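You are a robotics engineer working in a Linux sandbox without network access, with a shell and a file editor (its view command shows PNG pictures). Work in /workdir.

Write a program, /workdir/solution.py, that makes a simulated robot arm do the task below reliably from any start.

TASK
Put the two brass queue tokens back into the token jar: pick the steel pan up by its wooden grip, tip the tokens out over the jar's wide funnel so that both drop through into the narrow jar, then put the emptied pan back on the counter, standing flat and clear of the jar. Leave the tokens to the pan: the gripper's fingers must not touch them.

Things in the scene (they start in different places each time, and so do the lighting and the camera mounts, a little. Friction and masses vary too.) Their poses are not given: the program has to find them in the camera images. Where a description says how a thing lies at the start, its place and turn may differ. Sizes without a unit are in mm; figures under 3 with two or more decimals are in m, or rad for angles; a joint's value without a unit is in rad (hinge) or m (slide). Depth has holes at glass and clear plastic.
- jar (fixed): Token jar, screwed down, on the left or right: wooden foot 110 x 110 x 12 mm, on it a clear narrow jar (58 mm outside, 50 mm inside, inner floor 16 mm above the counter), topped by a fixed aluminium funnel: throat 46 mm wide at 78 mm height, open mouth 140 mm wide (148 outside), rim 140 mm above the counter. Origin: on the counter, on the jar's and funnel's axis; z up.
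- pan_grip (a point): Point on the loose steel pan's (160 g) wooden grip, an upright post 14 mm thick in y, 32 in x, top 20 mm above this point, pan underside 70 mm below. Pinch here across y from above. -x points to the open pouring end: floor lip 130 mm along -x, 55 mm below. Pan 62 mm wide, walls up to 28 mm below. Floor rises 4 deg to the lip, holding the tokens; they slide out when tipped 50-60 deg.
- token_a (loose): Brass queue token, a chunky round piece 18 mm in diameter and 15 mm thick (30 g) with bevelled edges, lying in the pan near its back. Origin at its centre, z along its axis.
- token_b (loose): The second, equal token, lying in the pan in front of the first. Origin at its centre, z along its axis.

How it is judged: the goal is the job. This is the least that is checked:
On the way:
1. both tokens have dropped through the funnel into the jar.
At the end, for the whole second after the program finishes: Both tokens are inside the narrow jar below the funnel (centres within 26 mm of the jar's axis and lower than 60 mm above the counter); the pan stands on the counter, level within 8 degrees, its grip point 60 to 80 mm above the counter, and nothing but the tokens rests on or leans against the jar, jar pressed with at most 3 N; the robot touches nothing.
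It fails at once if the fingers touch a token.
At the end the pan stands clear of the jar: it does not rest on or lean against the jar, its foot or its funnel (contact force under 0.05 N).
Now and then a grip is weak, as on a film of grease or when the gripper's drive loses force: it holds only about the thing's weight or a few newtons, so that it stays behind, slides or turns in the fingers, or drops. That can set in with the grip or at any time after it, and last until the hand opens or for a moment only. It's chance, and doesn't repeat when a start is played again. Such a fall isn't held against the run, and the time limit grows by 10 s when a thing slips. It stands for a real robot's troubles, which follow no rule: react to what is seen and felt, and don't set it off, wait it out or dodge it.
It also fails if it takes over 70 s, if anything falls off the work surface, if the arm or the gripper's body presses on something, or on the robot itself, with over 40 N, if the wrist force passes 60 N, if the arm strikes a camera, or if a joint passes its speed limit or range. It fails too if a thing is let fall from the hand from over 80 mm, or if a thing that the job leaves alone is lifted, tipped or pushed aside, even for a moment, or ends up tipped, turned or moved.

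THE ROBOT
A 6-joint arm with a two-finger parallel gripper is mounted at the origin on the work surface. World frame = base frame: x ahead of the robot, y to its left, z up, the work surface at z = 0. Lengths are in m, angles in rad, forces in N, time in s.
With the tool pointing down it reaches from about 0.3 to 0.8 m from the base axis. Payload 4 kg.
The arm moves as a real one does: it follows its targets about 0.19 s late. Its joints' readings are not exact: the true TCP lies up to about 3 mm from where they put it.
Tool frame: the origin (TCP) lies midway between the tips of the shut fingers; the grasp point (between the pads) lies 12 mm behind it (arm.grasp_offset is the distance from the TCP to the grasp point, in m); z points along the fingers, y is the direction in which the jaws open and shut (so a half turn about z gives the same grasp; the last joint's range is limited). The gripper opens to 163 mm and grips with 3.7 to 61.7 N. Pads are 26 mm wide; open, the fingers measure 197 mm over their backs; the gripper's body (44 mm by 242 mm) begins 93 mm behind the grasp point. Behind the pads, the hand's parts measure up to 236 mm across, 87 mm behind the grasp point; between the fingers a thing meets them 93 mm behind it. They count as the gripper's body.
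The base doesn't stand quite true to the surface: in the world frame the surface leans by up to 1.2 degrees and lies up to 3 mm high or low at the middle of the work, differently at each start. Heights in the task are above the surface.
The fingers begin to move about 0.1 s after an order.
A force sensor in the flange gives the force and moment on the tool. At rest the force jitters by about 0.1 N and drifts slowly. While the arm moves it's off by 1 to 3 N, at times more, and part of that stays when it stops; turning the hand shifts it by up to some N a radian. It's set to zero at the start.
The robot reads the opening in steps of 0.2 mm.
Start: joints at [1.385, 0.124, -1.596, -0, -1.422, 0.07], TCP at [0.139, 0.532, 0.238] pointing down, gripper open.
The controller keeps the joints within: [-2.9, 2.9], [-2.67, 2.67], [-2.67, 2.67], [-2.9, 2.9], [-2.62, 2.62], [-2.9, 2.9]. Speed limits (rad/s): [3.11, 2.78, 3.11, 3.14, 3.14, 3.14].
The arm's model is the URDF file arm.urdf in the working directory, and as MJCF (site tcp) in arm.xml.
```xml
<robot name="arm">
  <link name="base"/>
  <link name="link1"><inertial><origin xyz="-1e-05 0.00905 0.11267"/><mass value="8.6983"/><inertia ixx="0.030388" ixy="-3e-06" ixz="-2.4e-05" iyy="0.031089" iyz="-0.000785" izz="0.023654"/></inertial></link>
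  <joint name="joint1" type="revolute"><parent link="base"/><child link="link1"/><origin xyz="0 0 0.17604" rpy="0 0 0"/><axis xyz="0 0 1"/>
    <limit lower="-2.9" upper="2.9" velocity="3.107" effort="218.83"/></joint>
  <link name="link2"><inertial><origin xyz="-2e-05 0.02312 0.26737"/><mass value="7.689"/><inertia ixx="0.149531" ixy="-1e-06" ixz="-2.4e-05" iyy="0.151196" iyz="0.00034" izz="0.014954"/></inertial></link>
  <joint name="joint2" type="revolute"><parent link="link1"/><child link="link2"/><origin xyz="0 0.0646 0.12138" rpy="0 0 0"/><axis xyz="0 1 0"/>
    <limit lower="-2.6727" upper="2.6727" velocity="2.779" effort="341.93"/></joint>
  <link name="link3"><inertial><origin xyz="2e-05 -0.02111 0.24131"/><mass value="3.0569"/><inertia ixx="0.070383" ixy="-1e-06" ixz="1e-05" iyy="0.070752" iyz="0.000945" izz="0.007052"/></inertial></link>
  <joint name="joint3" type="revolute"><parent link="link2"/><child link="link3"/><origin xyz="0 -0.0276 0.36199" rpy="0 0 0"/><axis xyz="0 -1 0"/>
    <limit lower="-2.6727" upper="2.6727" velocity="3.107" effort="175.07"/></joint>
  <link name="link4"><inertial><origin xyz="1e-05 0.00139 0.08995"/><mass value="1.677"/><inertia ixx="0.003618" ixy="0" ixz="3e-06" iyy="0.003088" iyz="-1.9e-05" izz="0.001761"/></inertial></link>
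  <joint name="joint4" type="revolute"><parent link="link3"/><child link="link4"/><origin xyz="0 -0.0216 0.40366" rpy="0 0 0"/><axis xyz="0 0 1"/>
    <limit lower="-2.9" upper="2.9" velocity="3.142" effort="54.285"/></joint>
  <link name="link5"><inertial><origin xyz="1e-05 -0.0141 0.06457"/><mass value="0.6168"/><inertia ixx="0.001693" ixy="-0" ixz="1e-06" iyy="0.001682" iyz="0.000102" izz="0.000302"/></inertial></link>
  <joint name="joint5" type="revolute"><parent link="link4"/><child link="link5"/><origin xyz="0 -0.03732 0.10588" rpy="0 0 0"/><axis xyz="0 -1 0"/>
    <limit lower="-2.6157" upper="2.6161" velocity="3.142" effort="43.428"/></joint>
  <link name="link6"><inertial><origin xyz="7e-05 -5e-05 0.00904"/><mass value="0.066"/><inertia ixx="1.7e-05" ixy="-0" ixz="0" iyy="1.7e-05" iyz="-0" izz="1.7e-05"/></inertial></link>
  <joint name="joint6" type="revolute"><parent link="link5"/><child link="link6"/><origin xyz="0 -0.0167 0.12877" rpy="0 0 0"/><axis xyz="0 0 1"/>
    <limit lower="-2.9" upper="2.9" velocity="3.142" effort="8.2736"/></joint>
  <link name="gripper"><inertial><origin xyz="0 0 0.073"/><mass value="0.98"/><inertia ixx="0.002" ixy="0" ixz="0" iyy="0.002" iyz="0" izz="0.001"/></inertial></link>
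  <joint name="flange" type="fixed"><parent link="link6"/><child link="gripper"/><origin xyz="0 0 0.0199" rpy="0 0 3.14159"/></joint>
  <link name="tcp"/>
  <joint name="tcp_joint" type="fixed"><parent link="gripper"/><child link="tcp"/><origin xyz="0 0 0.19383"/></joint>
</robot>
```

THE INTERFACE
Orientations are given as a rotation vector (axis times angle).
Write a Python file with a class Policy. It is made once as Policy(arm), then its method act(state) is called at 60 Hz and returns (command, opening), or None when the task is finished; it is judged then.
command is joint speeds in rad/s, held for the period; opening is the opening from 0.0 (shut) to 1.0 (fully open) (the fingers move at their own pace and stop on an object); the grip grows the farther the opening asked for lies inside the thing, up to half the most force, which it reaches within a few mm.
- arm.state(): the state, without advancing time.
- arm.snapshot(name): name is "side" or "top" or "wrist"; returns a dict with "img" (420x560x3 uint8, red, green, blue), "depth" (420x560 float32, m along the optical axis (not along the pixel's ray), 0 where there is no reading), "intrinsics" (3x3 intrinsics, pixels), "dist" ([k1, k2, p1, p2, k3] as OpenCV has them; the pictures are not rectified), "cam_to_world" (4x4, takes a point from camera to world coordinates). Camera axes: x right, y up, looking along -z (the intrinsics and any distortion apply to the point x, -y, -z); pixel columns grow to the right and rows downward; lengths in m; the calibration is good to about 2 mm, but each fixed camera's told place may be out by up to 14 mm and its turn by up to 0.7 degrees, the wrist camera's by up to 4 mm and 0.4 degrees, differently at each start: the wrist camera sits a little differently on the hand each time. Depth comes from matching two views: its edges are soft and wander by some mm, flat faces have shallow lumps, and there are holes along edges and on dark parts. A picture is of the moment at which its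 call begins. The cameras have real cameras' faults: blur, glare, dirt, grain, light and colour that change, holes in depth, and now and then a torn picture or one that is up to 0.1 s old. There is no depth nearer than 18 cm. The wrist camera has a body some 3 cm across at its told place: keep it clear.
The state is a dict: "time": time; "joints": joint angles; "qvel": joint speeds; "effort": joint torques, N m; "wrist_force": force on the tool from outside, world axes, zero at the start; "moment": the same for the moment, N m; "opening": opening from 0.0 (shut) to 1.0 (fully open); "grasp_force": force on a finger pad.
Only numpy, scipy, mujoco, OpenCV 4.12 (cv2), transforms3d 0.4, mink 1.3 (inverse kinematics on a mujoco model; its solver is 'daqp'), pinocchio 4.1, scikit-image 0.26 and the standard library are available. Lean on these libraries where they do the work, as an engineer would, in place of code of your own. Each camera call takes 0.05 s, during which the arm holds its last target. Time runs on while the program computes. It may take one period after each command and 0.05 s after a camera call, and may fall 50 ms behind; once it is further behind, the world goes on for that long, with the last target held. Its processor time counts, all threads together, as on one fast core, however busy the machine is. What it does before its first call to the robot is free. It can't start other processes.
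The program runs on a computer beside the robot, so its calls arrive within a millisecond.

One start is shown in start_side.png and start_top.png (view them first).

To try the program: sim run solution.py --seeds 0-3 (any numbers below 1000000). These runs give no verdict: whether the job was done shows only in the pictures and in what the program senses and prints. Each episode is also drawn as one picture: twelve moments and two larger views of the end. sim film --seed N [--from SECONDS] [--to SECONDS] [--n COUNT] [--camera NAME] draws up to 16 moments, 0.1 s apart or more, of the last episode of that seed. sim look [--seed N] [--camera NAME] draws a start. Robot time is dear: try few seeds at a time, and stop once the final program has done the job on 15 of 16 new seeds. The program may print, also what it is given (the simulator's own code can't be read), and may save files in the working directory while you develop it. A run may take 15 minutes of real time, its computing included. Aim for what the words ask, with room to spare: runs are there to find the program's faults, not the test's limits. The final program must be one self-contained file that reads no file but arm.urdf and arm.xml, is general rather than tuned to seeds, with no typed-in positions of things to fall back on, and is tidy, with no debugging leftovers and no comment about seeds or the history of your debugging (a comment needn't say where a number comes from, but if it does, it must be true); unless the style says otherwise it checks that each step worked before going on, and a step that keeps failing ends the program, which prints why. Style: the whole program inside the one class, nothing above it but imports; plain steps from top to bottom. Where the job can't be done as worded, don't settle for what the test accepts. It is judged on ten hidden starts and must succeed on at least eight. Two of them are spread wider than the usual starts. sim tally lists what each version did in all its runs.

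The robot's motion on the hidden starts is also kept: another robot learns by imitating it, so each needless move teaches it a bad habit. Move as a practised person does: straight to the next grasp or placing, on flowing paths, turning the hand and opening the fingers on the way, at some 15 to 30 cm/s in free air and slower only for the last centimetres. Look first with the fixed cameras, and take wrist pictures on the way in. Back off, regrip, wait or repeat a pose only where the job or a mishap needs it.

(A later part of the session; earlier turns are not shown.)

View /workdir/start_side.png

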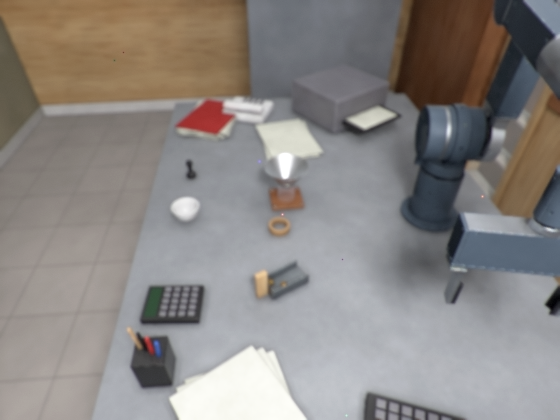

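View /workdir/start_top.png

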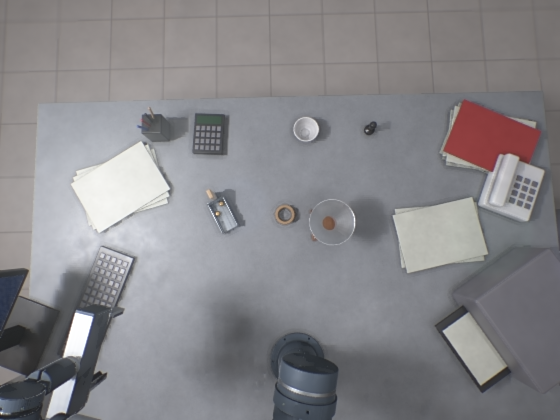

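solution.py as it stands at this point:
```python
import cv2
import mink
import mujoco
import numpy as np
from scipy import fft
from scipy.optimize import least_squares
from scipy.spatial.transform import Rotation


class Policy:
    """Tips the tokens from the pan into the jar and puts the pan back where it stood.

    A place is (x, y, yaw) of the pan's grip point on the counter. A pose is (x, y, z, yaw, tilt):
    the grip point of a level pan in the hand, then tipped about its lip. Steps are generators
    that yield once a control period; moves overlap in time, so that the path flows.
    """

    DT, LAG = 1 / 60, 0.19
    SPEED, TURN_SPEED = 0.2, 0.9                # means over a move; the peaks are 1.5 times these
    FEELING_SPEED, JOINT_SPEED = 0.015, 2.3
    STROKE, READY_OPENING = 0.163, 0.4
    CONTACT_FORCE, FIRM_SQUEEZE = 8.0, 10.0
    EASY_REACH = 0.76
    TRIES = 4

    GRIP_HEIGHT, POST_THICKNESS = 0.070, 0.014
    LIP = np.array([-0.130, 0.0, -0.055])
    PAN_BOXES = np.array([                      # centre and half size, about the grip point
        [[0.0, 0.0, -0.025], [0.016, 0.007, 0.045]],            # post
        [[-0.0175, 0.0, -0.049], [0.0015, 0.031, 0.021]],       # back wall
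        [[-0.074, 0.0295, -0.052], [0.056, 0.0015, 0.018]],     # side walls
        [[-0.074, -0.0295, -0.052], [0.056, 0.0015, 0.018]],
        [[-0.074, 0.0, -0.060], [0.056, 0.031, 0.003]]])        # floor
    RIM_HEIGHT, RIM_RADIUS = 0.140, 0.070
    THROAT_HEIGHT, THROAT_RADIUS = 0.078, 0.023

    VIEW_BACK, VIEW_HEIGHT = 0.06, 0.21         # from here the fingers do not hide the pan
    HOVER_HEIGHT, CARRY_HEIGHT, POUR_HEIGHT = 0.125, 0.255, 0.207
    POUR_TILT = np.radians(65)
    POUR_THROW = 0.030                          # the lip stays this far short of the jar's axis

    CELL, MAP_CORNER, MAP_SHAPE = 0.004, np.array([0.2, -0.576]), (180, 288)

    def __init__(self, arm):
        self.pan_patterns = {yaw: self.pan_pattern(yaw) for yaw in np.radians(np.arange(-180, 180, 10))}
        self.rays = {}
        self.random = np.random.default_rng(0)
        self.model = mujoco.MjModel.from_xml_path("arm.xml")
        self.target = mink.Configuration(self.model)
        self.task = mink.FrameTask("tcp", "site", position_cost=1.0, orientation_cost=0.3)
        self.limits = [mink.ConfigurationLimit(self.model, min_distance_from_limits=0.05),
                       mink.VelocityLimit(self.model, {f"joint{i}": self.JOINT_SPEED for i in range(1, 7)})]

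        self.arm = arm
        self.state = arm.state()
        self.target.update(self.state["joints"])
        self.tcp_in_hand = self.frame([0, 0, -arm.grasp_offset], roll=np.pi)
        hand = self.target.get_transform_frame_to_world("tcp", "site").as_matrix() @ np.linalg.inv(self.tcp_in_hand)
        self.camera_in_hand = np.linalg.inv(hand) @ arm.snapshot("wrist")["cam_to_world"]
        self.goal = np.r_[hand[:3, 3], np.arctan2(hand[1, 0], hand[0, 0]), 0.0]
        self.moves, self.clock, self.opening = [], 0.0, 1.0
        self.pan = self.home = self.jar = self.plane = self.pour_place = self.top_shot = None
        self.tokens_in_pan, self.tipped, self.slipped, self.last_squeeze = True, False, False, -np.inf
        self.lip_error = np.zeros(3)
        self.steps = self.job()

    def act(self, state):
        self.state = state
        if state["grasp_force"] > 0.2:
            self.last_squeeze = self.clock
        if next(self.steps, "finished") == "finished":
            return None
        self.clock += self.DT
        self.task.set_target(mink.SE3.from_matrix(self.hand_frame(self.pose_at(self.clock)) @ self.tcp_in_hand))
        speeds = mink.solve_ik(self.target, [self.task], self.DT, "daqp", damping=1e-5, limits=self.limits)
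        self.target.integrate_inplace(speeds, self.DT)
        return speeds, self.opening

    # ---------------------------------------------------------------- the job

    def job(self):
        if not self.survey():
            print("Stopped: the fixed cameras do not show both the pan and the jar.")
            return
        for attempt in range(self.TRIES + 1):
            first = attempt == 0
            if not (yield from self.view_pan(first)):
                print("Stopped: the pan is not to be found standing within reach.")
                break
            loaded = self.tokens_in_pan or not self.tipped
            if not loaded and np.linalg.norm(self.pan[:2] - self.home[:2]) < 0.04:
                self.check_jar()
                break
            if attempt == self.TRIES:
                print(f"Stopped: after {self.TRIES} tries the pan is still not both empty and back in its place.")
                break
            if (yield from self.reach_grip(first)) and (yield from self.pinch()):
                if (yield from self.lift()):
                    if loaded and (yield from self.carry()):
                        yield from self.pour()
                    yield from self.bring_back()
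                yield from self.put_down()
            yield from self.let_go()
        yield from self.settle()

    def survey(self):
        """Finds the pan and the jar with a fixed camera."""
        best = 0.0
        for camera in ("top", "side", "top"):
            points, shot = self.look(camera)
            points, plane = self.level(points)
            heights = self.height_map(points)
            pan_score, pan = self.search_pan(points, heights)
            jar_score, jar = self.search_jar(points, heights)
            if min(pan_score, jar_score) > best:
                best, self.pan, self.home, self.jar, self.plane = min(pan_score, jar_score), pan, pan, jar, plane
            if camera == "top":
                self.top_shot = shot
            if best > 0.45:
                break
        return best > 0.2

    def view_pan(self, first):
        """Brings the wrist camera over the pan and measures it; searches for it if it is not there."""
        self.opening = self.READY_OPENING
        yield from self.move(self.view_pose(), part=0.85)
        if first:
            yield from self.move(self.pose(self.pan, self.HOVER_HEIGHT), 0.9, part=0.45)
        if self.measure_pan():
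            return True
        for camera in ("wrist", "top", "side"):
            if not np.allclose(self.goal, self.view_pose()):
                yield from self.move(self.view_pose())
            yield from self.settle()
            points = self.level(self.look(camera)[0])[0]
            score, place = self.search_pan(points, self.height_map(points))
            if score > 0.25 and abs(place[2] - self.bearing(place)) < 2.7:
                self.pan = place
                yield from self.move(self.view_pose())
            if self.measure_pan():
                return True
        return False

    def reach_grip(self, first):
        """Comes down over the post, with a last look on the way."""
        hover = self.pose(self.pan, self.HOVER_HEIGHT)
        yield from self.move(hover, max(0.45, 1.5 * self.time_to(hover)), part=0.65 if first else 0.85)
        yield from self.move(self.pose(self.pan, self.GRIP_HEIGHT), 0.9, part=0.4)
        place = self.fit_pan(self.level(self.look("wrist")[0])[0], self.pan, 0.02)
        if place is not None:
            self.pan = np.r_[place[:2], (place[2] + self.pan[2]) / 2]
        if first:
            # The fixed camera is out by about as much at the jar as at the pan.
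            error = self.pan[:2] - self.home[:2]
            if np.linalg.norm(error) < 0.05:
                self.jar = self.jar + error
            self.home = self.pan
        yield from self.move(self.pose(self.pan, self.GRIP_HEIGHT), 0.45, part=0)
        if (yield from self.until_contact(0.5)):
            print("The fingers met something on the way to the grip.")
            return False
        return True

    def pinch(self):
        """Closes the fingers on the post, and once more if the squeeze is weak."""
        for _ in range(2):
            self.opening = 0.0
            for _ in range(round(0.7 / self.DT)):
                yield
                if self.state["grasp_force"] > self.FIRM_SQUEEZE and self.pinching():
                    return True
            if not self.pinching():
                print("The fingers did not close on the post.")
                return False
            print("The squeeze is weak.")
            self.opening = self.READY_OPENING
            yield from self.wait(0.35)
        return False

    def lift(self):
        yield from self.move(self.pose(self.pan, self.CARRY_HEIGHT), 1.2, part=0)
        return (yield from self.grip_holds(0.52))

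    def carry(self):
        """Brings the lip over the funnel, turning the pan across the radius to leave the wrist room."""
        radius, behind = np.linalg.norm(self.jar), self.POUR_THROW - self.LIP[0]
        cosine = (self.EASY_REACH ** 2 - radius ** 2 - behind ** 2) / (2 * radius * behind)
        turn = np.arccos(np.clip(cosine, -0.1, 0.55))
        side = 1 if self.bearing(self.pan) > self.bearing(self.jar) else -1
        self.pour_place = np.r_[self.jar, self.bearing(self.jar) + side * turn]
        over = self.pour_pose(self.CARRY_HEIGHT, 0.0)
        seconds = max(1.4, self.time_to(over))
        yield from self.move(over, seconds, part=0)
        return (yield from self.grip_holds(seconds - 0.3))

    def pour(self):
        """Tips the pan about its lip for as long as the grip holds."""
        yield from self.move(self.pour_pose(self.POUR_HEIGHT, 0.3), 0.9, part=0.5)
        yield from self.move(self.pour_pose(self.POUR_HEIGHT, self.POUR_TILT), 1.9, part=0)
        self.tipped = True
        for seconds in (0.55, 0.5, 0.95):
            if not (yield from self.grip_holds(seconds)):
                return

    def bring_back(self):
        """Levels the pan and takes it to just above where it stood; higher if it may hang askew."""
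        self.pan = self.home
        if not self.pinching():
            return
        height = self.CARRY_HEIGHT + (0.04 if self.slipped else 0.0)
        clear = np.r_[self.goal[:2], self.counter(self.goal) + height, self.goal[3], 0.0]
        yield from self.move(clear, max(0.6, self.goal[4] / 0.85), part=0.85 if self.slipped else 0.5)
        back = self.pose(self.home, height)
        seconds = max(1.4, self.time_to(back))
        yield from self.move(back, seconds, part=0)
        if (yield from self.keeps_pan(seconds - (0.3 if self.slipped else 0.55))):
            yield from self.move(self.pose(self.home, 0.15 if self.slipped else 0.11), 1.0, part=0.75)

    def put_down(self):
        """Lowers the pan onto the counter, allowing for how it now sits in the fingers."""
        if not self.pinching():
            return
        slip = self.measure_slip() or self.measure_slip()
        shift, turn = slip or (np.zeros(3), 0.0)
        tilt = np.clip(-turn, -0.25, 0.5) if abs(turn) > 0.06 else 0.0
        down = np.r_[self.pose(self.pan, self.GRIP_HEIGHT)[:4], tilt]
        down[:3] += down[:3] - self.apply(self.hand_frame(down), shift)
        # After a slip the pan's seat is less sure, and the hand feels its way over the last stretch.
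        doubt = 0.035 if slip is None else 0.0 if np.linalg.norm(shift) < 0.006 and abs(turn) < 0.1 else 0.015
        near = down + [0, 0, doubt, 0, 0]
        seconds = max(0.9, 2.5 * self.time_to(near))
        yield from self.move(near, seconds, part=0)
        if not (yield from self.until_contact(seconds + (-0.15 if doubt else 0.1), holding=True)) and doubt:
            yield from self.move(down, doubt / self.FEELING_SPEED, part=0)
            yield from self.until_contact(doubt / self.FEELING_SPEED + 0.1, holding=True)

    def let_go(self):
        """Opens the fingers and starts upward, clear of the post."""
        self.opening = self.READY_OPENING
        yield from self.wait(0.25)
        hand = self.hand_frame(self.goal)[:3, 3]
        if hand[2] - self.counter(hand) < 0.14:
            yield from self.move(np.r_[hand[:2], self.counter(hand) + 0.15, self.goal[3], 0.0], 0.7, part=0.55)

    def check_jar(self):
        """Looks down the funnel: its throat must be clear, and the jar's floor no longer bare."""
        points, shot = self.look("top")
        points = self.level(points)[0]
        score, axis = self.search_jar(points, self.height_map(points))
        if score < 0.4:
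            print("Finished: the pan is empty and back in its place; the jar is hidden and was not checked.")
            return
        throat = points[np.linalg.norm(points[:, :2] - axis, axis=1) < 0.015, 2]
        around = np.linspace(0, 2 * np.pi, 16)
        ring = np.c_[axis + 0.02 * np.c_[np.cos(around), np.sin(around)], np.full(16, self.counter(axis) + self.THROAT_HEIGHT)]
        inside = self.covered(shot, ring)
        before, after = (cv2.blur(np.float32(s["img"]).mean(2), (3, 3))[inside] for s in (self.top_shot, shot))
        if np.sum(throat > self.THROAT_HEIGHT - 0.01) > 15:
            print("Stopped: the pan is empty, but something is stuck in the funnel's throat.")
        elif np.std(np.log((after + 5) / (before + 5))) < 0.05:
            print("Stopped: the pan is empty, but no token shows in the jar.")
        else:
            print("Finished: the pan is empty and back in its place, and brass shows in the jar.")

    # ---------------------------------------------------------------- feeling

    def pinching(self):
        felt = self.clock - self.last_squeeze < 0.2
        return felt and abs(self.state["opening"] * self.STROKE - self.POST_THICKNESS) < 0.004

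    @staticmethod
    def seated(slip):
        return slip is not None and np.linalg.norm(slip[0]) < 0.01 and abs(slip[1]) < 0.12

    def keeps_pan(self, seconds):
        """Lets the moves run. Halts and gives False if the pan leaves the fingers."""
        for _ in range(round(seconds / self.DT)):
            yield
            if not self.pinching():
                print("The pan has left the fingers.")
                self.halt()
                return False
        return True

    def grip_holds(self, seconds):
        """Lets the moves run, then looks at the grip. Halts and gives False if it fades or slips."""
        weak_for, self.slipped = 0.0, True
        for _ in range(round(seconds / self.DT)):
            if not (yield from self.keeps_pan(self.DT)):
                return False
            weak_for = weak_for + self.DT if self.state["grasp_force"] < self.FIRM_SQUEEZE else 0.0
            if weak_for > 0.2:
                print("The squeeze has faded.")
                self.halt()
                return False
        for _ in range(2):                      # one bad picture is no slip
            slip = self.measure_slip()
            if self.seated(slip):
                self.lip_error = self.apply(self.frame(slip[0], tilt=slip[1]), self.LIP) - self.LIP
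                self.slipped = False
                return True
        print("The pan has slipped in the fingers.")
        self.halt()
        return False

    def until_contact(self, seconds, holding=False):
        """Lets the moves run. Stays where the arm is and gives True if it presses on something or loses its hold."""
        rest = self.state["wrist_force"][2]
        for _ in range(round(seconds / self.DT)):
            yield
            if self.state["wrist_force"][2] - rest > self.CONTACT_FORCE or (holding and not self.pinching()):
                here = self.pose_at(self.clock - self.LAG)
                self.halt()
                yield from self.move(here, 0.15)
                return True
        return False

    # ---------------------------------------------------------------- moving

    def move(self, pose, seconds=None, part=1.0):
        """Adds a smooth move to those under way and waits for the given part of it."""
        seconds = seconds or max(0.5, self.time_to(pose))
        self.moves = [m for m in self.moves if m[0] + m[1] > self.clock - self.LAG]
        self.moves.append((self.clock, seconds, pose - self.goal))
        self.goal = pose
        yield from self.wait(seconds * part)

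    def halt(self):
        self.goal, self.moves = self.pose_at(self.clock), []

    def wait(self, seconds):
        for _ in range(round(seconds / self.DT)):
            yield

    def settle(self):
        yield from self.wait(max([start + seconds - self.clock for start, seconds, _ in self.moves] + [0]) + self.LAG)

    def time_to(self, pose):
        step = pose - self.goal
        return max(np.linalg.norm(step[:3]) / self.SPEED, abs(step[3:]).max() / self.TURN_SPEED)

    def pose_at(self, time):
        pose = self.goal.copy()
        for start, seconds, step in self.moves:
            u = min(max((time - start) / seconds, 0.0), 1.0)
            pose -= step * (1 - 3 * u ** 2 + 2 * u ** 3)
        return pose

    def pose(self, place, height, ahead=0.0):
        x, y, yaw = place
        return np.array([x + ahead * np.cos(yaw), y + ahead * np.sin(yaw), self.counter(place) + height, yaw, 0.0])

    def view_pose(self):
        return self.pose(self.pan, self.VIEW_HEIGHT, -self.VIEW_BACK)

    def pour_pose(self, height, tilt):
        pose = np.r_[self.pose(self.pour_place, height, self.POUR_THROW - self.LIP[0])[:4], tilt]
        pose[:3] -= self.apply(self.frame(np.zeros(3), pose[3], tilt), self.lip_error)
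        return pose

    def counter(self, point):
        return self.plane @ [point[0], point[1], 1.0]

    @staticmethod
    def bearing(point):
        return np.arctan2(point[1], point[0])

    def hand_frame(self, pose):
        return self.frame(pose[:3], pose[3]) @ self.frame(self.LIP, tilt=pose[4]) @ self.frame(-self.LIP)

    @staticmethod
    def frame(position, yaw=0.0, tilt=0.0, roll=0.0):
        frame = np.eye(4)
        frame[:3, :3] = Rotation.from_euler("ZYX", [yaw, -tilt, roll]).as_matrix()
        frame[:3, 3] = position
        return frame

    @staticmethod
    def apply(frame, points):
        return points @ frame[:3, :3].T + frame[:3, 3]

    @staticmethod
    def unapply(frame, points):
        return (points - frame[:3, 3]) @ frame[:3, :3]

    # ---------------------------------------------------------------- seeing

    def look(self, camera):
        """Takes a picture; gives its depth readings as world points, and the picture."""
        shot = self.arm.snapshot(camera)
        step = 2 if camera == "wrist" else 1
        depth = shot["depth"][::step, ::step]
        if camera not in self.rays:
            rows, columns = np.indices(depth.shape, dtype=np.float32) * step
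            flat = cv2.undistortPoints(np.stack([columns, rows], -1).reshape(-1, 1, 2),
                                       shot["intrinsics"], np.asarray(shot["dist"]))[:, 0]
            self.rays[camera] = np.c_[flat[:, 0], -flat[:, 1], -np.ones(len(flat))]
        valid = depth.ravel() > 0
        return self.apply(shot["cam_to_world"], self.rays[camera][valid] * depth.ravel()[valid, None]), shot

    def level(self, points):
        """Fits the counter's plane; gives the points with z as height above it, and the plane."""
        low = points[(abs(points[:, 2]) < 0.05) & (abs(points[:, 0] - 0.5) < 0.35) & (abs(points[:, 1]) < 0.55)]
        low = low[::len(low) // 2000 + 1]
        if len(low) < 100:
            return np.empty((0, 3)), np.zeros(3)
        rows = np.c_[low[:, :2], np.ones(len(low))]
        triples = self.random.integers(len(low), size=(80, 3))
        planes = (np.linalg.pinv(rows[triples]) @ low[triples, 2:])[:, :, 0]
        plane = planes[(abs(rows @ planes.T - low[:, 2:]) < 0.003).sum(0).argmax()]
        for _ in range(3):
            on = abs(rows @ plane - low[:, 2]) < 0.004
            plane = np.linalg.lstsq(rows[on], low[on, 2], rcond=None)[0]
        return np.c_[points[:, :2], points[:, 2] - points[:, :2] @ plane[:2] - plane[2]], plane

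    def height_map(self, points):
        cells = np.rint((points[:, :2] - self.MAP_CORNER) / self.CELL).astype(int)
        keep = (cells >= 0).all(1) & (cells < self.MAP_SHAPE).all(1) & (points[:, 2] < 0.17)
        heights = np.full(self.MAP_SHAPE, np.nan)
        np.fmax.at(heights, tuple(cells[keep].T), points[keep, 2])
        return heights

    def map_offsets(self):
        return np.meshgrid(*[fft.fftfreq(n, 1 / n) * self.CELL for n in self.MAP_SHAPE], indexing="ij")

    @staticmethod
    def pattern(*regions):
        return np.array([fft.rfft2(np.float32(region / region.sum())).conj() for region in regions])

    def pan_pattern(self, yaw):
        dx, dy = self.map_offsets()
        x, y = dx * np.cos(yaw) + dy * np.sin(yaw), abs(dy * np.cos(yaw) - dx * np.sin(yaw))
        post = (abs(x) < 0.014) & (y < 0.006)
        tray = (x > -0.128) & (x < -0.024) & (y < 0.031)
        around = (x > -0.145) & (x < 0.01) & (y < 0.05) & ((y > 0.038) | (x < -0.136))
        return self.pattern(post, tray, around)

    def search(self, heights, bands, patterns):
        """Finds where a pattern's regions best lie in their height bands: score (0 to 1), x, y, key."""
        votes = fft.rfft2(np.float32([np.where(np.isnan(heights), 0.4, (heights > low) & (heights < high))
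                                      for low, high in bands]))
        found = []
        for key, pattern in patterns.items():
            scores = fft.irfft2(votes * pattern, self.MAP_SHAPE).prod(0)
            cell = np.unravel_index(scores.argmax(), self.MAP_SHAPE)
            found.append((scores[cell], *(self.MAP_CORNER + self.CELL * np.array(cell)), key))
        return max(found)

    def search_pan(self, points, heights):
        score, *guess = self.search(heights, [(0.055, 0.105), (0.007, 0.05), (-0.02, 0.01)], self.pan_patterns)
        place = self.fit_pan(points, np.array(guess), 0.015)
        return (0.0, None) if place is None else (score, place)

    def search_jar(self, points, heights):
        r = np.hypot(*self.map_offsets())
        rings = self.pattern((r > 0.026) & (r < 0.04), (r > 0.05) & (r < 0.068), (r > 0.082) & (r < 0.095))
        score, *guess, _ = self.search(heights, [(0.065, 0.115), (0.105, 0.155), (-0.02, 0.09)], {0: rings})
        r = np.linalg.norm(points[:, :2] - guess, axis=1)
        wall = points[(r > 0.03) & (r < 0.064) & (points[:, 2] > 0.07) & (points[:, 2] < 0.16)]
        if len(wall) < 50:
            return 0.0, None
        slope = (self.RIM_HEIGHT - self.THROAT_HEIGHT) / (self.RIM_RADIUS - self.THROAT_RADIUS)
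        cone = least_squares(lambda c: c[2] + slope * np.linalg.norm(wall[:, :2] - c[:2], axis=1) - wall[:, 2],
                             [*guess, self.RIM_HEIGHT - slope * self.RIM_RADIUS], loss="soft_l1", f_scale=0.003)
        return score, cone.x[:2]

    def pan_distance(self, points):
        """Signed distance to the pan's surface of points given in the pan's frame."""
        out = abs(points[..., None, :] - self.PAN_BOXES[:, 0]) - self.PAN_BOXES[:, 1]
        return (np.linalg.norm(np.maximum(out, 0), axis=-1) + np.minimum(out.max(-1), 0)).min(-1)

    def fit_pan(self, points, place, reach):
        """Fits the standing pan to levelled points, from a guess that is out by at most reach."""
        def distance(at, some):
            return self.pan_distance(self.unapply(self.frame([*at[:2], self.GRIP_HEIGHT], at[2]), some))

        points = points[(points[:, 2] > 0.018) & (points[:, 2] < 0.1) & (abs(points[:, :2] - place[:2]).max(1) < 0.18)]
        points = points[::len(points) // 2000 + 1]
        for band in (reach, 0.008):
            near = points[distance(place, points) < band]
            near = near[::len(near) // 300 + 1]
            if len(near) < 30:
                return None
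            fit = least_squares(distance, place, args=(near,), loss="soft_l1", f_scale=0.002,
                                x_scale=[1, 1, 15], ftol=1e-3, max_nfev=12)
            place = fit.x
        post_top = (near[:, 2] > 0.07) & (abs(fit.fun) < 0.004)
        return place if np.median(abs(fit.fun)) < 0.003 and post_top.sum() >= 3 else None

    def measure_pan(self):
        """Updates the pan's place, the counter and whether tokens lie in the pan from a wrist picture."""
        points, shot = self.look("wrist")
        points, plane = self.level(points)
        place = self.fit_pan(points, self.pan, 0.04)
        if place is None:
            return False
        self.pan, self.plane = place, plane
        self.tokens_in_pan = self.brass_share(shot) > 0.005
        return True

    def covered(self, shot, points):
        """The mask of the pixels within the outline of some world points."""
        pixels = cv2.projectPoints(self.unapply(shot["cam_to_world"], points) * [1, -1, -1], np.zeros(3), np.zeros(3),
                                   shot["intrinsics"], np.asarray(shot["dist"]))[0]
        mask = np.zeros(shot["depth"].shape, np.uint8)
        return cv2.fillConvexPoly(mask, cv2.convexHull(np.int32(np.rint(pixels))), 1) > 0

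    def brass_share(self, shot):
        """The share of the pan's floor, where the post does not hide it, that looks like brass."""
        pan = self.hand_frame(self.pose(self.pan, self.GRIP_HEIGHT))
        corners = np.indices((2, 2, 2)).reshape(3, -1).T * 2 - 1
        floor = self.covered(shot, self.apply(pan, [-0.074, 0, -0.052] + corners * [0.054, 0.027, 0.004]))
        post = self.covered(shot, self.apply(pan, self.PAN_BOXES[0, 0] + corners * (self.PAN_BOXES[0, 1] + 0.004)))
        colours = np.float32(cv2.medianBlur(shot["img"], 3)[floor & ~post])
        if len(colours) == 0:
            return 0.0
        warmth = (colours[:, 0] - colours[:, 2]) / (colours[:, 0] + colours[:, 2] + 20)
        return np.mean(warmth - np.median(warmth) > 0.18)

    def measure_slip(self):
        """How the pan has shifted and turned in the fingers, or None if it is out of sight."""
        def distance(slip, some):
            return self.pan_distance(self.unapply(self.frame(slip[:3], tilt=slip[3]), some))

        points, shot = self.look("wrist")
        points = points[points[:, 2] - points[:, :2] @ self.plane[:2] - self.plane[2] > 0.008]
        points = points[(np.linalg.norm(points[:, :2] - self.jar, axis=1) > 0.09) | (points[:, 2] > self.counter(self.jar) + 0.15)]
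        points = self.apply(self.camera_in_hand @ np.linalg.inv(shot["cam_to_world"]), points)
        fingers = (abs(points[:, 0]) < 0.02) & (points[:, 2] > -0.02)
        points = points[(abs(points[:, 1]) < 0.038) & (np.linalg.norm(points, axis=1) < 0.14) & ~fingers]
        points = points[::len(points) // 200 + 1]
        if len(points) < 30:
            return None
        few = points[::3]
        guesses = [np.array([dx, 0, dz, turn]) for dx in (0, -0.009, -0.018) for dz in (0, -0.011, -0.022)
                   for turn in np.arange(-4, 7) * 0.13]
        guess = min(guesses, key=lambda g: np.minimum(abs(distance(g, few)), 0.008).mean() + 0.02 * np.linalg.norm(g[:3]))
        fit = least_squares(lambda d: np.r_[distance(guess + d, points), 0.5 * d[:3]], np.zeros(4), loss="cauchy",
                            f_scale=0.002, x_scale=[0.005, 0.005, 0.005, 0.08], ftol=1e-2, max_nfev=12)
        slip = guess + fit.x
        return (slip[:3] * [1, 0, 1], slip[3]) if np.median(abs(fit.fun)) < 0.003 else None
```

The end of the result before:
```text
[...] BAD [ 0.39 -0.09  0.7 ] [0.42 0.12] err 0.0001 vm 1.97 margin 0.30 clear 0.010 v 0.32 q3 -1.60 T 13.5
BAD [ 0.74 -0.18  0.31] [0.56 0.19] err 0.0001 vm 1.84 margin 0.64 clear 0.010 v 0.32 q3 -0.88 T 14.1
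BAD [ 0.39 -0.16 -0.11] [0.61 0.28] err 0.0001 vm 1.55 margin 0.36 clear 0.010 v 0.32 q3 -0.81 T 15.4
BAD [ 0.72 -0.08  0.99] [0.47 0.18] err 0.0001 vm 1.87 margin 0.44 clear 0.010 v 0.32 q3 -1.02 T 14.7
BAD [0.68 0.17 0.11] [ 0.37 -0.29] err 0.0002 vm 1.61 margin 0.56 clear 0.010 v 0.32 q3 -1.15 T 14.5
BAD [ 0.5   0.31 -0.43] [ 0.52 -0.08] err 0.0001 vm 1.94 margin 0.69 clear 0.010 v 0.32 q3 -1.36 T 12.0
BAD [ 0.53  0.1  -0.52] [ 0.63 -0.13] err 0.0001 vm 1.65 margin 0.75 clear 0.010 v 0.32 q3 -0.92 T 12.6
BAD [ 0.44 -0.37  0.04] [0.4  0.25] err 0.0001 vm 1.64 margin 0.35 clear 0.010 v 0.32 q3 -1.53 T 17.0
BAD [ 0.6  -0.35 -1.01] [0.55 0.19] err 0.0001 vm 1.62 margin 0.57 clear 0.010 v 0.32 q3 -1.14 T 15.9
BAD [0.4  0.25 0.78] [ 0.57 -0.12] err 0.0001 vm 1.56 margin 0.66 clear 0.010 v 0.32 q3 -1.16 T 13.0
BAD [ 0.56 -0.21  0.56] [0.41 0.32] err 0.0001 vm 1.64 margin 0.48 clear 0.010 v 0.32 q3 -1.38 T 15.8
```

```bash
cd /workdir; sed -i 's/0.125, 0.255, 0.207/0.125, 0.255, 0.215/; s/POUR_THROW = 0.030 /POUR_THROW = 0.028 /' solution.py; OMP_NUM_THREADS=1 python sweep.py 1 | awk '{print $1, $(NF-6)}' | sort | uniq -c; cat solution.py; awk 'length>125' solution.py
```

```text
     45 ok 0.018
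import cv2
import mink
import mujoco
import numpy as np
from scipy import fft
from scipy.optimize import least_squares
from scipy.spatial.transform import Rotation


class Policy:
    """Tips the tokens from the pan into the jar and puts the pan back where it stood.

    A place is (x, y, yaw) of the pan's grip point on the counter. A pose is (x, y, z, yaw, tilt):
    the grip point of a level pan in the hand, then tipped about its lip. Steps are generators
    that yield once a control period; moves overlap in time, so that the path flows.
    """

    DT, LAG = 1 / 60, 0.19
    SPEED, TURN_SPEED = 0.2, 0.9                # means over a move; the peaks are 1.5 times these
    FEELING_SPEED, JOINT_SPEED = 0.015, 2.3
    STROKE, READY_OPENING = 0.163, 0.4
    CONTACT_FORCE, FIRM_SQUEEZE = 8.0, 10.0
    EASY_REACH = 0.76
    TRIES = 4

    GRIP_HEIGHT, POST_THICKNESS = 0.070, 0.014
    LIP = np.array([-0.130, 0.0, -0.055])
    PAN_BOXES = np.array([                      # centre and half size, about the grip point
        [[0.0, 0.0, -0.025], [0.016, 0.007, 0.045]],            # post
        [[-0.0175, 0.0, -0.049], [0.0015, 0.031, 0.021]],       # back wall
        [[-0.074, 0.0295, -0.052], [0.056, 0.0015, 0.018]],     # side walls
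        [[-0.074, -0.0295, -0.052], [0.056, 0.0015, 0.018]],
        [[-0.074, 0.0, -0.060], [0.056, 0.031, 0.003]]])        # floor
    RIM_HEIGHT, RIM_RADIUS = 0.140, 0.070
    THROAT_HEIGHT, THROAT_RADIUS = 0.078, 0.023

    VIEW_BACK, VIEW_HEIGHT = 0.06, 0.21         # from here the fingers do not hide the pan
    HOVER_HEIGHT, CARRY_HEIGHT, POUR_HEIGHT = 0.125, 0.255, 0.215
    POUR_TILT = np.radians(65)
    POUR_THROW = 0.028                          # the lip stays this far short of the jar's axis

    CELL, MAP_CORNER, MAP_SHAPE = 0.004, np.array([0.2, -0.576]), (180, 288)

    def __init__(self, arm):
        self.pan_patterns = {yaw: self.pan_pattern(yaw) for yaw in np.radians(np.arange(-180, 180, 10))}
        self.rays = {}
        self.random = np.random.default_rng(0)
        self.model = mujoco.MjModel.from_xml_path("arm.xml")
        self.target = mink.Configuration(self.model)
        self.task = mink.FrameTask("tcp", "site", position_cost=1.0, orientation_cost=0.3)
        self.limits = [mink.ConfigurationLimit(self.model, min_distance_from_limits=0.05),
                       mink.VelocityLimit(self.model, {f"joint{i}": self.JOINT_SPEED for i in range(1, 7)})]

        self.arm = arm
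        self.state = arm.state()
        self.target.update(self.state["joints"])
        self.tcp_in_hand = self.frame([0, 0, -arm.grasp_offset], roll=np.pi)
        hand = self.target.get_transform_frame_to_world("tcp", "site").as_matrix() @ np.linalg.inv(self.tcp_in_hand)
        self.camera_in_hand = np.linalg.inv(hand) @ arm.snapshot("wrist")["cam_to_world"]
        self.goal = np.r_[hand[:3, 3], np.arctan2(hand[1, 0], hand[0, 0]), 0.0]
        self.moves, self.clock, self.opening = [], 0.0, 1.0
        self.pan = self.home = self.jar = self.plane = self.pour_place = self.top_shot = None
        self.tokens_in_pan, self.tipped, self.slipped, self.last_squeeze = True, False, False, -np.inf
        self.lip_error = np.zeros(3)
        self.steps = self.job()

    def act(self, state):
        self.state = state
        if state["grasp_force"] > 0.2:
            self.last_squeeze = self.clock
        if next(self.steps, "finished") == "finished":
            return None
        self.clock += self.DT
        self.task.set_target(mink.SE3.from_matrix(self.hand_frame(self.pose_at(self.clock)) @ self.tcp_in_hand))
        speeds = mink.solve_ik(self.target, [self.task], self.DT, "daqp", damping=1e-5, limits=self.limits)
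        self.target.integrate_inplace(speeds, self.DT)
        return speeds, self.opening

    # ---------------------------------------------------------------- the job

    def job(self):
        if not self.survey():
            print("Stopped: the fixed cameras do not show both the pan and the jar.")
            return
        for attempt in range(self.TRIES + 1):
            first = attempt == 0
            if not (yield from self.view_pan(first)):
                print("Stopped: the pan is not to be found standing within reach.")
                break
            loaded = self.tokens_in_pan or not self.tipped
            if not loaded and np.linalg.norm(self.pan[:2] - self.home[:2]) < 0.04:
                self.check_jar()
                break
            if attempt == self.TRIES:
                print(f"Stopped: after {self.TRIES} tries the pan is still not both empty and back in its place.")
                break
            if (yield from self.reach_grip(first)) and (yield from self.pinch()):
                if (yield from self.lift()):
                    if loaded and (yield from self.carry()):
                        yield from self.pour()
                    yield from self.bring_back()
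                yield from self.put_down()
            yield from self.let_go()
        yield from self.settle()

    def survey(self):
        """Finds the pan and the jar with a fixed camera."""
        best = 0.0
        for camera in ("top", "side", "top"):
            points, shot = self.look(camera)
            points, plane = self.level(points)
            heights = self.height_map(points)
            pan_score, pan = self.search_pan(points, heights)
            jar_score, jar = self.search_jar(points, heights)
            if min(pan_score, jar_score) > best:
                best, self.pan, self.home, self.jar, self.plane = min(pan_score, jar_score), pan, pan, jar, plane
            if camera == "top":
                self.top_shot = shot
            if best > 0.45:
                break
        return best > 0.2

    def view_pan(self, first):
        """Brings the wrist camera over the pan and measures it; searches for it if it is not there."""
        self.opening = self.READY_OPENING
        yield from self.move(self.view_pose(), part=0.85)
        if first:
            yield from self.move(self.pose(self.pan, self.HOVER_HEIGHT), 0.9, part=0.45)
        if self.measure_pan():
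            return True
        for camera in ("wrist", "top", "side"):
            if not np.allclose(self.goal, self.view_pose()):
                yield from self.move(self.view_pose())
            yield from self.settle()
            points = self.level(self.look(camera)[0])[0]
            score, place = self.search_pan(points, self.height_map(points))
            if score > 0.25 and abs(place[2] - self.bearing(place)) < 2.7:
                self.pan = place
                yield from self.move(self.view_pose())
            if self.measure_pan():
                return True
        return False

    def reach_grip(self, first):
        """Comes down over the post, with a last look on the way."""
        hover = self.pose(self.pan, self.HOVER_HEIGHT)
        yield from self.move(hover, max(0.45, 1.5 * self.time_to(hover)), part=0.65 if first else 0.85)
        yield from self.move(self.pose(self.pan, self.GRIP_HEIGHT), 0.9, part=0.4)
        place = self.fit_pan(self.level(self.look("wrist")[0])[0], self.pan, 0.02)
        if place is not None:
            self.pan = np.r_[place[:2], (place[2] + self.pan[2]) / 2]
        if first:
            # The fixed camera is out by about as much at the jar as at the pan.
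            error = self.pan[:2] - self.home[:2]
            if np.linalg.norm(error) < 0.05:
                self.jar = self.jar + error
            self.home = self.pan
        yield from self.move(self.pose(self.pan, self.GRIP_HEIGHT), 0.45, part=0)
        if (yield from self.until_contact(0.5)):
            print("The fingers met something on the way to the grip.")
            return False
        return True

    def pinch(self):
        """Closes the fingers on the post, and once more if the squeeze is weak."""
        for _ in range(2):
            self.opening = 0.0
            for _ in range(round(0.7 / self.DT)):
                yield
                if self.state["grasp_force"] > self.FIRM_SQUEEZE and self.pinching():
                    return True
            if not self.pinching():
                print("The fingers did not close on the post.")
                return False
            print("The squeeze is weak.")
            self.opening = self.READY_OPENING
            yield from self.wait(0.35)
        return False

    def lift(self):
        yield from self.move(self.pose(self.pan, self.CARRY_HEIGHT), 1.2, part=0)
        return (yield from self.grip_holds(0.52))

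    def carry(self):
        """Brings the lip over the funnel, turning the pan across the radius to leave the wrist room."""
        radius, behind = np.linalg.norm(self.jar), self.POUR_THROW - self.LIP[0]
        cosine = (self.EASY_REACH ** 2 - radius ** 2 - behind ** 2) / (2 * radius * behind)
        turn = np.arccos(np.clip(cosine, -0.1, 0.55))
        side = 1 if self.bearing(self.pan) > self.bearing(self.jar) else -1
        self.pour_place = np.r_[self.jar, self.bearing(self.jar) + side * turn]
        over = self.pour_pose(self.CARRY_HEIGHT, 0.0)
        seconds = max(1.4, self.time_to(over))
        yield from self.move(over, seconds, part=0)
        return (yield from self.grip_holds(seconds - 0.3))

    def pour(self):
        """Tips the pan about its lip for as long as the grip holds."""
        yield from self.move(self.pour_pose(self.POUR_HEIGHT, 0.3), 0.9, part=0.5)
        yield from self.move(self.pour_pose(self.POUR_HEIGHT, self.POUR_TILT), 1.9, part=0)
        self.tipped = True
        for seconds in (0.55, 0.5, 0.95):
            if not (yield from self.grip_holds(seconds)):
                return

    def bring_back(self):
        """Levels the pan and takes it to just above where it stood; higher if it may hang askew."""
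        self.pan = self.home
        if not self.pinching():
            return
        height = self.CARRY_HEIGHT + (0.04 if self.slipped else 0.0)
        clear = np.r_[self.goal[:2], self.counter(self.goal) + height, self.goal[3], 0.0]
        yield from self.move(clear, max(0.6, self.goal[4] / 0.85), part=0.85 if self.slipped else 0.5)
        back = self.pose(self.home, height)
        seconds = max(1.4, self.time_to(back))
        yield from self.move(back, seconds, part=0)
        if (yield from self.keeps_pan(seconds - (0.3 if self.slipped else 0.55))):
            yield from self.move(self.pose(self.home, 0.15 if self.slipped else 0.11), 1.0, part=0.75)

    def put_down(self):
        """Lowers the pan onto the counter, allowing for how it now sits in the fingers."""
        if not self.pinching():
            return
        slip = self.measure_slip() or self.measure_slip()
        shift, turn = slip or (np.zeros(3), 0.0)
        tilt = np.clip(-turn, -0.25, 0.5) if abs(turn) > 0.06 else 0.0
        down = np.r_[self.pose(self.pan, self.GRIP_HEIGHT)[:4], tilt]
        down[:3] += down[:3] - self.apply(self.hand_frame(down), shift)
        # After a slip the pan's seat is less sure, and the hand feels its way over the last stretch.
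        doubt = 0.035 if slip is None else 0.0 if np.linalg.norm(shift) < 0.006 and abs(turn) < 0.1 else 0.015
        near = down + [0, 0, doubt, 0, 0]
        seconds = max(0.9, 2.5 * self.time_to(near))
        yield from self.move(near, seconds, part=0)
        if not (yield from self.until_contact(seconds + (-0.15 if doubt else 0.1), holding=True)) and doubt:
            yield from self.move(down, doubt / self.FEELING_SPEED, part=0)
            yield from self.until_contact(doubt / self.FEELING_SPEED + 0.1, holding=True)

    def let_go(self):
        """Opens the fingers and starts upward, clear of the post."""
        self.opening = self.READY_OPENING
        yield from self.wait(0.25)
        hand = self.hand_frame(self.goal)[:3, 3]
        if hand[2] - self.counter(hand) < 0.14:
            yield from self.move(np.r_[hand[:2], self.counter(hand) + 0.15, self.goal[3], 0.0], 0.7, part=0.55)

    def check_jar(self):
        """Looks down the funnel: its throat must be clear, and the jar's floor no longer bare."""
        points, shot = self.look("top")
        points = self.level(points)[0]
        score, axis = self.search_jar(points, self.height_map(points))
        if score < 0.4:
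            print("Finished: the pan is empty and back in its place; the jar is hidden and was not checked.")
            return
        throat = points[np.linalg.norm(points[:, :2] - axis, axis=1) < 0.015, 2]
        around = np.linspace(0, 2 * np.pi, 16)
        ring = np.c_[axis + 0.02 * np.c_[np.cos(around), np.sin(around)], np.full(16, self.counter(axis) + self.THROAT_HEIGHT)]
        inside = self.covered(shot, ring)
        before, after = (cv2.blur(np.float32(s["img"]).mean(2), (3, 3))[inside] for s in (self.top_shot, shot))
        if np.sum(throat > self.THROAT_HEIGHT - 0.01) > 15:
            print("Stopped: the pan is empty, but something is stuck in the funnel's throat.")
        elif np.std(np.log((after + 5) / (before + 5))) < 0.05:
            print("Stopped: the pan is empty, but no token shows in the jar.")
        else:
            print("Finished: the pan is empty and back in its place, and brass shows in the jar.")

    # ---------------------------------------------------------------- feeling

    def pinching(self):
        felt = self.clock - self.last_squeeze < 0.2
        return felt and abs(self.state["opening"] * self.STROKE - self.POST_THICKNESS) < 0.004

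    @staticmethod
    def seated(slip):
        return slip is not None and np.linalg.norm(slip[0]) < 0.01 and abs(slip[1]) < 0.12

    def keeps_pan(self, seconds):
        """Lets the moves run. Halts and gives False if the pan leaves the fingers."""
        for _ in range(round(seconds / self.DT)):
            yield
            if not self.pinching():
                print("The pan has left the fingers.")
                self.halt()
                return False
        return True

    def grip_holds(self, seconds):
        """Lets the moves run, then looks at the grip. Halts and gives False if it fades or slips."""
        weak_for, self.slipped = 0.0, True
        for _ in range(round(seconds / self.DT)):
            if not (yield from self.keeps_pan(self.DT)):
                return False
            weak_for = weak_for + self.DT if self.state["grasp_force"] < self.FIRM_SQUEEZE else 0.0
            if weak_for > 0.2:
                print("The squeeze has faded.")
                self.halt()
                return False
        for _ in range(2):                      # one bad picture is no slip
            slip = self.measure_slip()
            if self.seated(slip):
                self.lip_error = self.apply(self.frame(slip[0], tilt=slip[1]), self.LIP) - self.LIP
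                self.slipped = False
                return True
        print("The pan has slipped in the fingers.")
        self.halt()
        return False

    def until_contact(self, seconds, holding=False):
        """Lets the moves run. Stays where the arm is and gives True if it presses on something or loses its hold."""
        rest = self.state["wrist_force"][2]
        for _ in range(round(seconds / self.DT)):
            yield
            if self.state["wrist_force"][2] - rest > self.CONTACT_FORCE or (holding and not self.pinching()):
                here = self.pose_at(self.clock - self.LAG)
                self.halt()
                yield from self.move(here, 0.15)
                return True
        return False

    # ---------------------------------------------------------------- moving

    def move(self, pose, seconds=None, part=1.0):
        """Adds a smooth move to those under way and waits for the given part of it."""
        seconds = seconds or max(0.5, self.time_to(pose))
        self.moves = [m for m in self.moves if m[0] + m[1] > self.clock - self.LAG]
        self.moves.append((self.clock, seconds, pose - self.goal))
        self.goal = pose
        yield from self.wait(seconds * part)

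    def halt(self):
        self.goal, self.moves = self.pose_at(self.clock), []

    def wait(self, seconds):
        for _ in range(round(seconds / self.DT)):
            yield

    def settle(self):
        yield from self.wait(max([start + seconds - self.clock for start, seconds, _ in self.moves] + [0]) + self.LAG)

    def time_to(self, pose):
        step = pose - self.goal
        return max(np.linalg.norm(step[:3]) / self.SPEED, abs(step[3:]).max() / self.TURN_SPEED)

    def pose_at(self, time):
        pose = self.goal.copy()
        for start, seconds, step in self.moves:
            u = min(max((time - start) / seconds, 0.0), 1.0)
            pose -= step * (1 - 3 * u ** 2 + 2 * u ** 3)
        return pose

    def pose(self, place, height, ahead=0.0):
        x, y, yaw = place
        return np.array([x + ahead * np.cos(yaw), y + ahead * np.sin(yaw), self.counter(place) + height, yaw, 0.0])

    def view_pose(self):
        return self.pose(self.pan, self.VIEW_HEIGHT, -self.VIEW_BACK)

    def pour_pose(self, height, tilt):
        pose = np.r_[self.pose(self.pour_place, height, self.POUR_THROW - self.LIP[0])[:4], tilt]
        pose[:3] -= self.apply(self.frame(np.zeros(3), pose[3], tilt), self.lip_error)
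        return pose

    def counter(self, point):
        return self.plane @ [point[0], point[1], 1.0]

    @staticmethod
    def bearing(point):
        return np.arctan2(point[1], point[0])

    def hand_frame(self, pose):
        return self.frame(pose[:3], pose[3]) @ self.frame(self.LIP, tilt=pose[4]) @ self.frame(-self.LIP)

    @staticmethod
    def frame(position, yaw=0.0, tilt=0.0, roll=0.0):
        frame = np.eye(4)
        frame[:3, :3] = Rotation.from_euler("ZYX", [yaw, -tilt, roll]).as_matrix()
        frame[:3, 3] = position
        return frame

    @staticmethod
    def apply(frame, points):
        return points @ frame[:3, :3].T + frame[:3, 3]

    @staticmethod
    def unapply(frame, points):
        return (points - frame[:3, 3]) @ frame[:3, :3]

    # ---------------------------------------------------------------- seeing

    def look(self, camera):
        """Takes a picture; gives its depth readings as world points, and the picture."""
        shot = self.arm.snapshot(camera)
        step = 2 if camera == "wrist" else 1
        depth = shot["depth"][::step, ::step]
        if camera not in self.rays:
            rows, columns = np.indices(depth.shape, dtype=np.float32) * step
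            flat = cv2.undistortPoints(np.stack([columns, rows], -1).reshape(-1, 1, 2),
                                       shot["intrinsics"], np.asarray(shot["dist"]))[:, 0]
            self.rays[camera] = np.c_[flat[:, 0], -flat[:, 1], -np.ones(len(flat))]
        valid = depth.ravel() > 0
        return self.apply(shot["cam_to_world"], self.rays[camera][valid] * depth.ravel()[valid, None]), shot

    def level(self, points):
        """Fits the counter's plane; gives the points with z as height above it, and the plane."""
        low = points[(abs(points[:, 2]) < 0.05) & (abs(points[:, 0] - 0.5) < 0.35) & (abs(points[:, 1]) < 0.55)]
        low = low[::len(low) // 2000 + 1]
        if len(low) < 100:
            return np.empty((0, 3)), np.zeros(3)
        rows = np.c_[low[:, :2], np.ones(len(low))]
        triples = self.random.integers(len(low), size=(80, 3))
        planes = (np.linalg.pinv(rows[triples]) @ low[triples, 2:])[:, :, 0]
        plane = planes[(abs(rows @ planes.T - low[:, 2:]) < 0.003).sum(0).argmax()]
        for _ in range(3):
            on = abs(rows @ plane - low[:, 2]) < 0.004
            plane = np.linalg.lstsq(rows[on], low[on, 2], rcond=None)[0]
        return np.c_[points[:, :2], points[:, 2] - points[:, :2] @ plane[:2] - plane[2]], plane

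    def height_map(self, points):
        cells = np.rint((points[:, :2] - self.MAP_CORNER) / self.CELL).astype(int)
        keep = (cells >= 0).all(1) & (cells < self.MAP_SHAPE).all(1) & (points[:, 2] < 0.17)
        heights = np.full(self.MAP_SHAPE, np.nan)
        np.fmax.at(heights, tuple(cells[keep].T), points[keep, 2])
        return heights

    def map_offsets(self):
        return np.meshgrid(*[fft.fftfreq(n, 1 / n) * self.CELL for n in self.MAP_SHAPE], indexing="ij")

    @staticmethod
    def pattern(*regions):
        return np.array([fft.rfft2(np.float32(region / region.sum())).conj() for region in regions])

    def pan_pattern(self, yaw):
        dx, dy = self.map_offsets()
        x, y = dx * np.cos(yaw) + dy * np.sin(yaw), abs(dy * np.cos(yaw) - dx * np.sin(yaw))
        post = (abs(x) < 0.014) & (y < 0.006)
        tray = (x > -0.128) & (x < -0.024) & (y < 0.031)
        around = (x > -0.145) & (x < 0.01) & (y < 0.05) & ((y > 0.038) | (x < -0.136))
        return self.pattern(post, tray, around)

    def search(self, heights, bands, patterns):
        """Finds where a pattern's regions best lie in their height bands: score (0 to 1), x, y, key."""
        votes = fft.rfft2(np.float32([np.where(np.isnan(heights), 0.4, (heights > low) & (heights < high))
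                                      for low, high in bands]))
        found = []
        for key, pattern in patterns.items():
            scores = fft.irfft2(votes * pattern, self.MAP_SHAPE).prod(0)
            cell = np.unravel_index(scores.argmax(), self.MAP_SHAPE)
            found.append((scores[cell], *(self.MAP_CORNER + self.CELL * np.array(cell)), key))
        return max(found)

    def search_pan(self, points, heights):
        score, *guess = self.search(heights, [(0.055, 0.105), (0.007, 0.05), (-0.02, 0.01)], self.pan_patterns)
        place = self.fit_pan(points, np.array(guess), 0.015)
        return (0.0, None) if place is None else (score, place)

    def search_jar(self, points, heights):
        r = np.hypot(*self.map_offsets())
        rings = self.pattern((r > 0.026) & (r < 0.04), (r > 0.05) & (r < 0.068), (r > 0.082) & (r < 0.095))
        score, *guess, _ = self.search(heights, [(0.065, 0.115), (0.105, 0.155), (-0.02, 0.09)], {0: rings})
        r = np.linalg.norm(points[:, :2] - guess, axis=1)
        wall = points[(r > 0.03) & (r < 0.064) & (points[:, 2] > 0.07) & (points[:, 2] < 0.16)]
        if len(wall) < 50:
            return 0.0, None
        slope = (self.RIM_HEIGHT - self.THROAT_HEIGHT) / (self.RIM_RADIUS - self.THROAT_RADIUS)
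        cone = least_squares(lambda c: c[2] + slope * np.linalg.norm(wall[:, :2] - c[:2], axis=1) - wall[:, 2],
                             [*guess, self.RIM_HEIGHT - slope * self.RIM_RADIUS], loss="soft_l1", f_scale=0.003)
        return score, cone.x[:2]

    def pan_distance(self, points):
        """Signed distance to the pan's surface of points given in the pan's frame."""
        out = abs(points[..., None, :] - self.PAN_BOXES[:, 0]) - self.PAN_BOXES[:, 1]
        return (np.linalg.norm(np.maximum(out, 0), axis=-1) + np.minimum(out.max(-1), 0)).min(-1)

    def fit_pan(self, points, place, reach):
        """Fits the standing pan to levelled points, from a guess that is out by at most reach."""
        def distance(at, some):
            return self.pan_distance(self.unapply(self.frame([*at[:2], self.GRIP_HEIGHT], at[2]), some))

        points = points[(points[:, 2] > 0.018) & (points[:, 2] < 0.1) & (abs(points[:, :2] - place[:2]).max(1) < 0.18)]
        points = points[::len(points) // 2000 + 1]
        for band in (reach, 0.008):
            near = points[distance(place, points) < band]
            near = near[::len(near) // 300 + 1]
            if len(near) < 30:
                return None
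            fit = least_squares(distance, place, args=(near,), loss="soft_l1", f_scale=0.002,
                                x_scale=[1, 1, 15], ftol=1e-3, max_nfev=12)
            place = fit.x
        post_top = (near[:, 2] > 0.07) & (abs(fit.fun) < 0.004)
        return place if np.median(abs(fit.fun)) < 0.003 and post_top.sum() >= 3 else None

    def measure_pan(self):
        """Updates the pan's place, the counter and whether tokens lie in the pan from a wrist picture."""
        points, shot = self.look("wrist")
        points, plane = self.level(points)
        place = self.fit_pan(points, self.pan, 0.04)
        if place is None:
            return False
        self.pan, self.plane = place, plane
        self.tokens_in_pan = self.brass_share(shot) > 0.005
        return True

    def covered(self, shot, points):
        """The mask of the pixels within the outline of some world points."""
        pixels = cv2.projectPoints(self.unapply(shot["cam_to_world"], points) * [1, -1, -1], np.zeros(3), np.zeros(3),
                                   shot["intrinsics"], np.asarray(shot["dist"]))[0]
        mask = np.zeros(shot["depth"].shape, np.uint8)
        return cv2.fillConvexPoly(mask, cv2.convexHull(np.int32(np.rint(pixels))), 1) > 0

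    def brass_share(self, shot):
        """The share of the pan's floor, where the post does not hide it, that looks like brass."""
        pan = self.hand_frame(self.pose(self.pan, self.GRIP_HEIGHT))
        corners = np.indices((2, 2, 2)).reshape(3, -1).T * 2 - 1
        floor = self.covered(shot, self.apply(pan, [-0.074, 0, -0.052] + corners * [0.054, 0.027, 0.004]))
        post = self.covered(shot, self.apply(pan, self.PAN_BOXES[0, 0] + corners * (self.PAN_BOXES[0, 1] + 0.004)))
        colours = np.float32(cv2.medianBlur(shot["img"], 3)[floor & ~post])
        if len(colours) == 0:
            return 0.0
        warmth = (colours[:, 0] - colours[:, 2]) / (colours[:, 0] + colours[:, 2] + 20)
        return np.mean(warmth - np.median(warmth) > 0.18)

    def measure_slip(self):
        """How the pan has shifted and turned in the fingers, or None if it is out of sight."""
        def distance(slip, some):
            return self.pan_distance(self.unapply(self.frame(slip[:3], tilt=slip[3]), some))

        points, shot = self.look("wrist")
        points = points[points[:, 2] - points[:, :2] @ self.plane[:2] - self.plane[2] > 0.008]
        points = points[(np.linalg.norm(points[:, :2] - self.jar, axis=1) > 0.09) | (points[:, 2] > self.counter(self.jar) + 0.15)]
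        points = self.apply(self.camera_in_hand @ np.linalg.inv(shot["cam_to_world"]), points)
        fingers = (abs(points[:, 0]) < 0.02) & (points[:, 2] > -0.02)
        points = points[(abs(points[:, 1]) < 0.038) & (np.linalg.norm(points, axis=1) < 0.14) & ~fingers]
        points = points[::len(points) // 200 + 1]
        if len(points) < 30:
            return None
        few = points[::3]
        guesses = [np.array([dx, 0, dz, turn]) for dx in (0, -0.009, -0.018) for dz in (0, -0.011, -0.022)
                   for turn in np.arange(-4, 7) * 0.13]
        guess = min(guesses, key=lambda g: np.minimum(abs(distance(g, few)), 0.008).mean() + 0.02 * np.linalg.norm(g[:3]))
        fit = least_squares(lambda d: np.r_[distance(guess + d, points), 0.5 * d[:3]], np.zeros(4), loss="cauchy",
                            f_scale=0.002, x_scale=[0.005, 0.005, 0.005, 0.08], ftol=1e-2, max_nfev=12)
        slip = guess + fit.x
        return (slip[:3] * [1, 0, 1], slip[3]) if np.median(abs(fit.fun)) < 0.003 else None
        ring = np.c_[axis + 0.02 * np.c_[np.cos(around), np.sin(around)], np.full(16, self.counter(axis) + self.THROAT_HEIGHT)]
        points = points[(np.linalg.norm(points[:, :2] - self.jar, axis=1) > 0.09) | (points[:, 2] > self.counter(self.jar) + 0.15)]
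```

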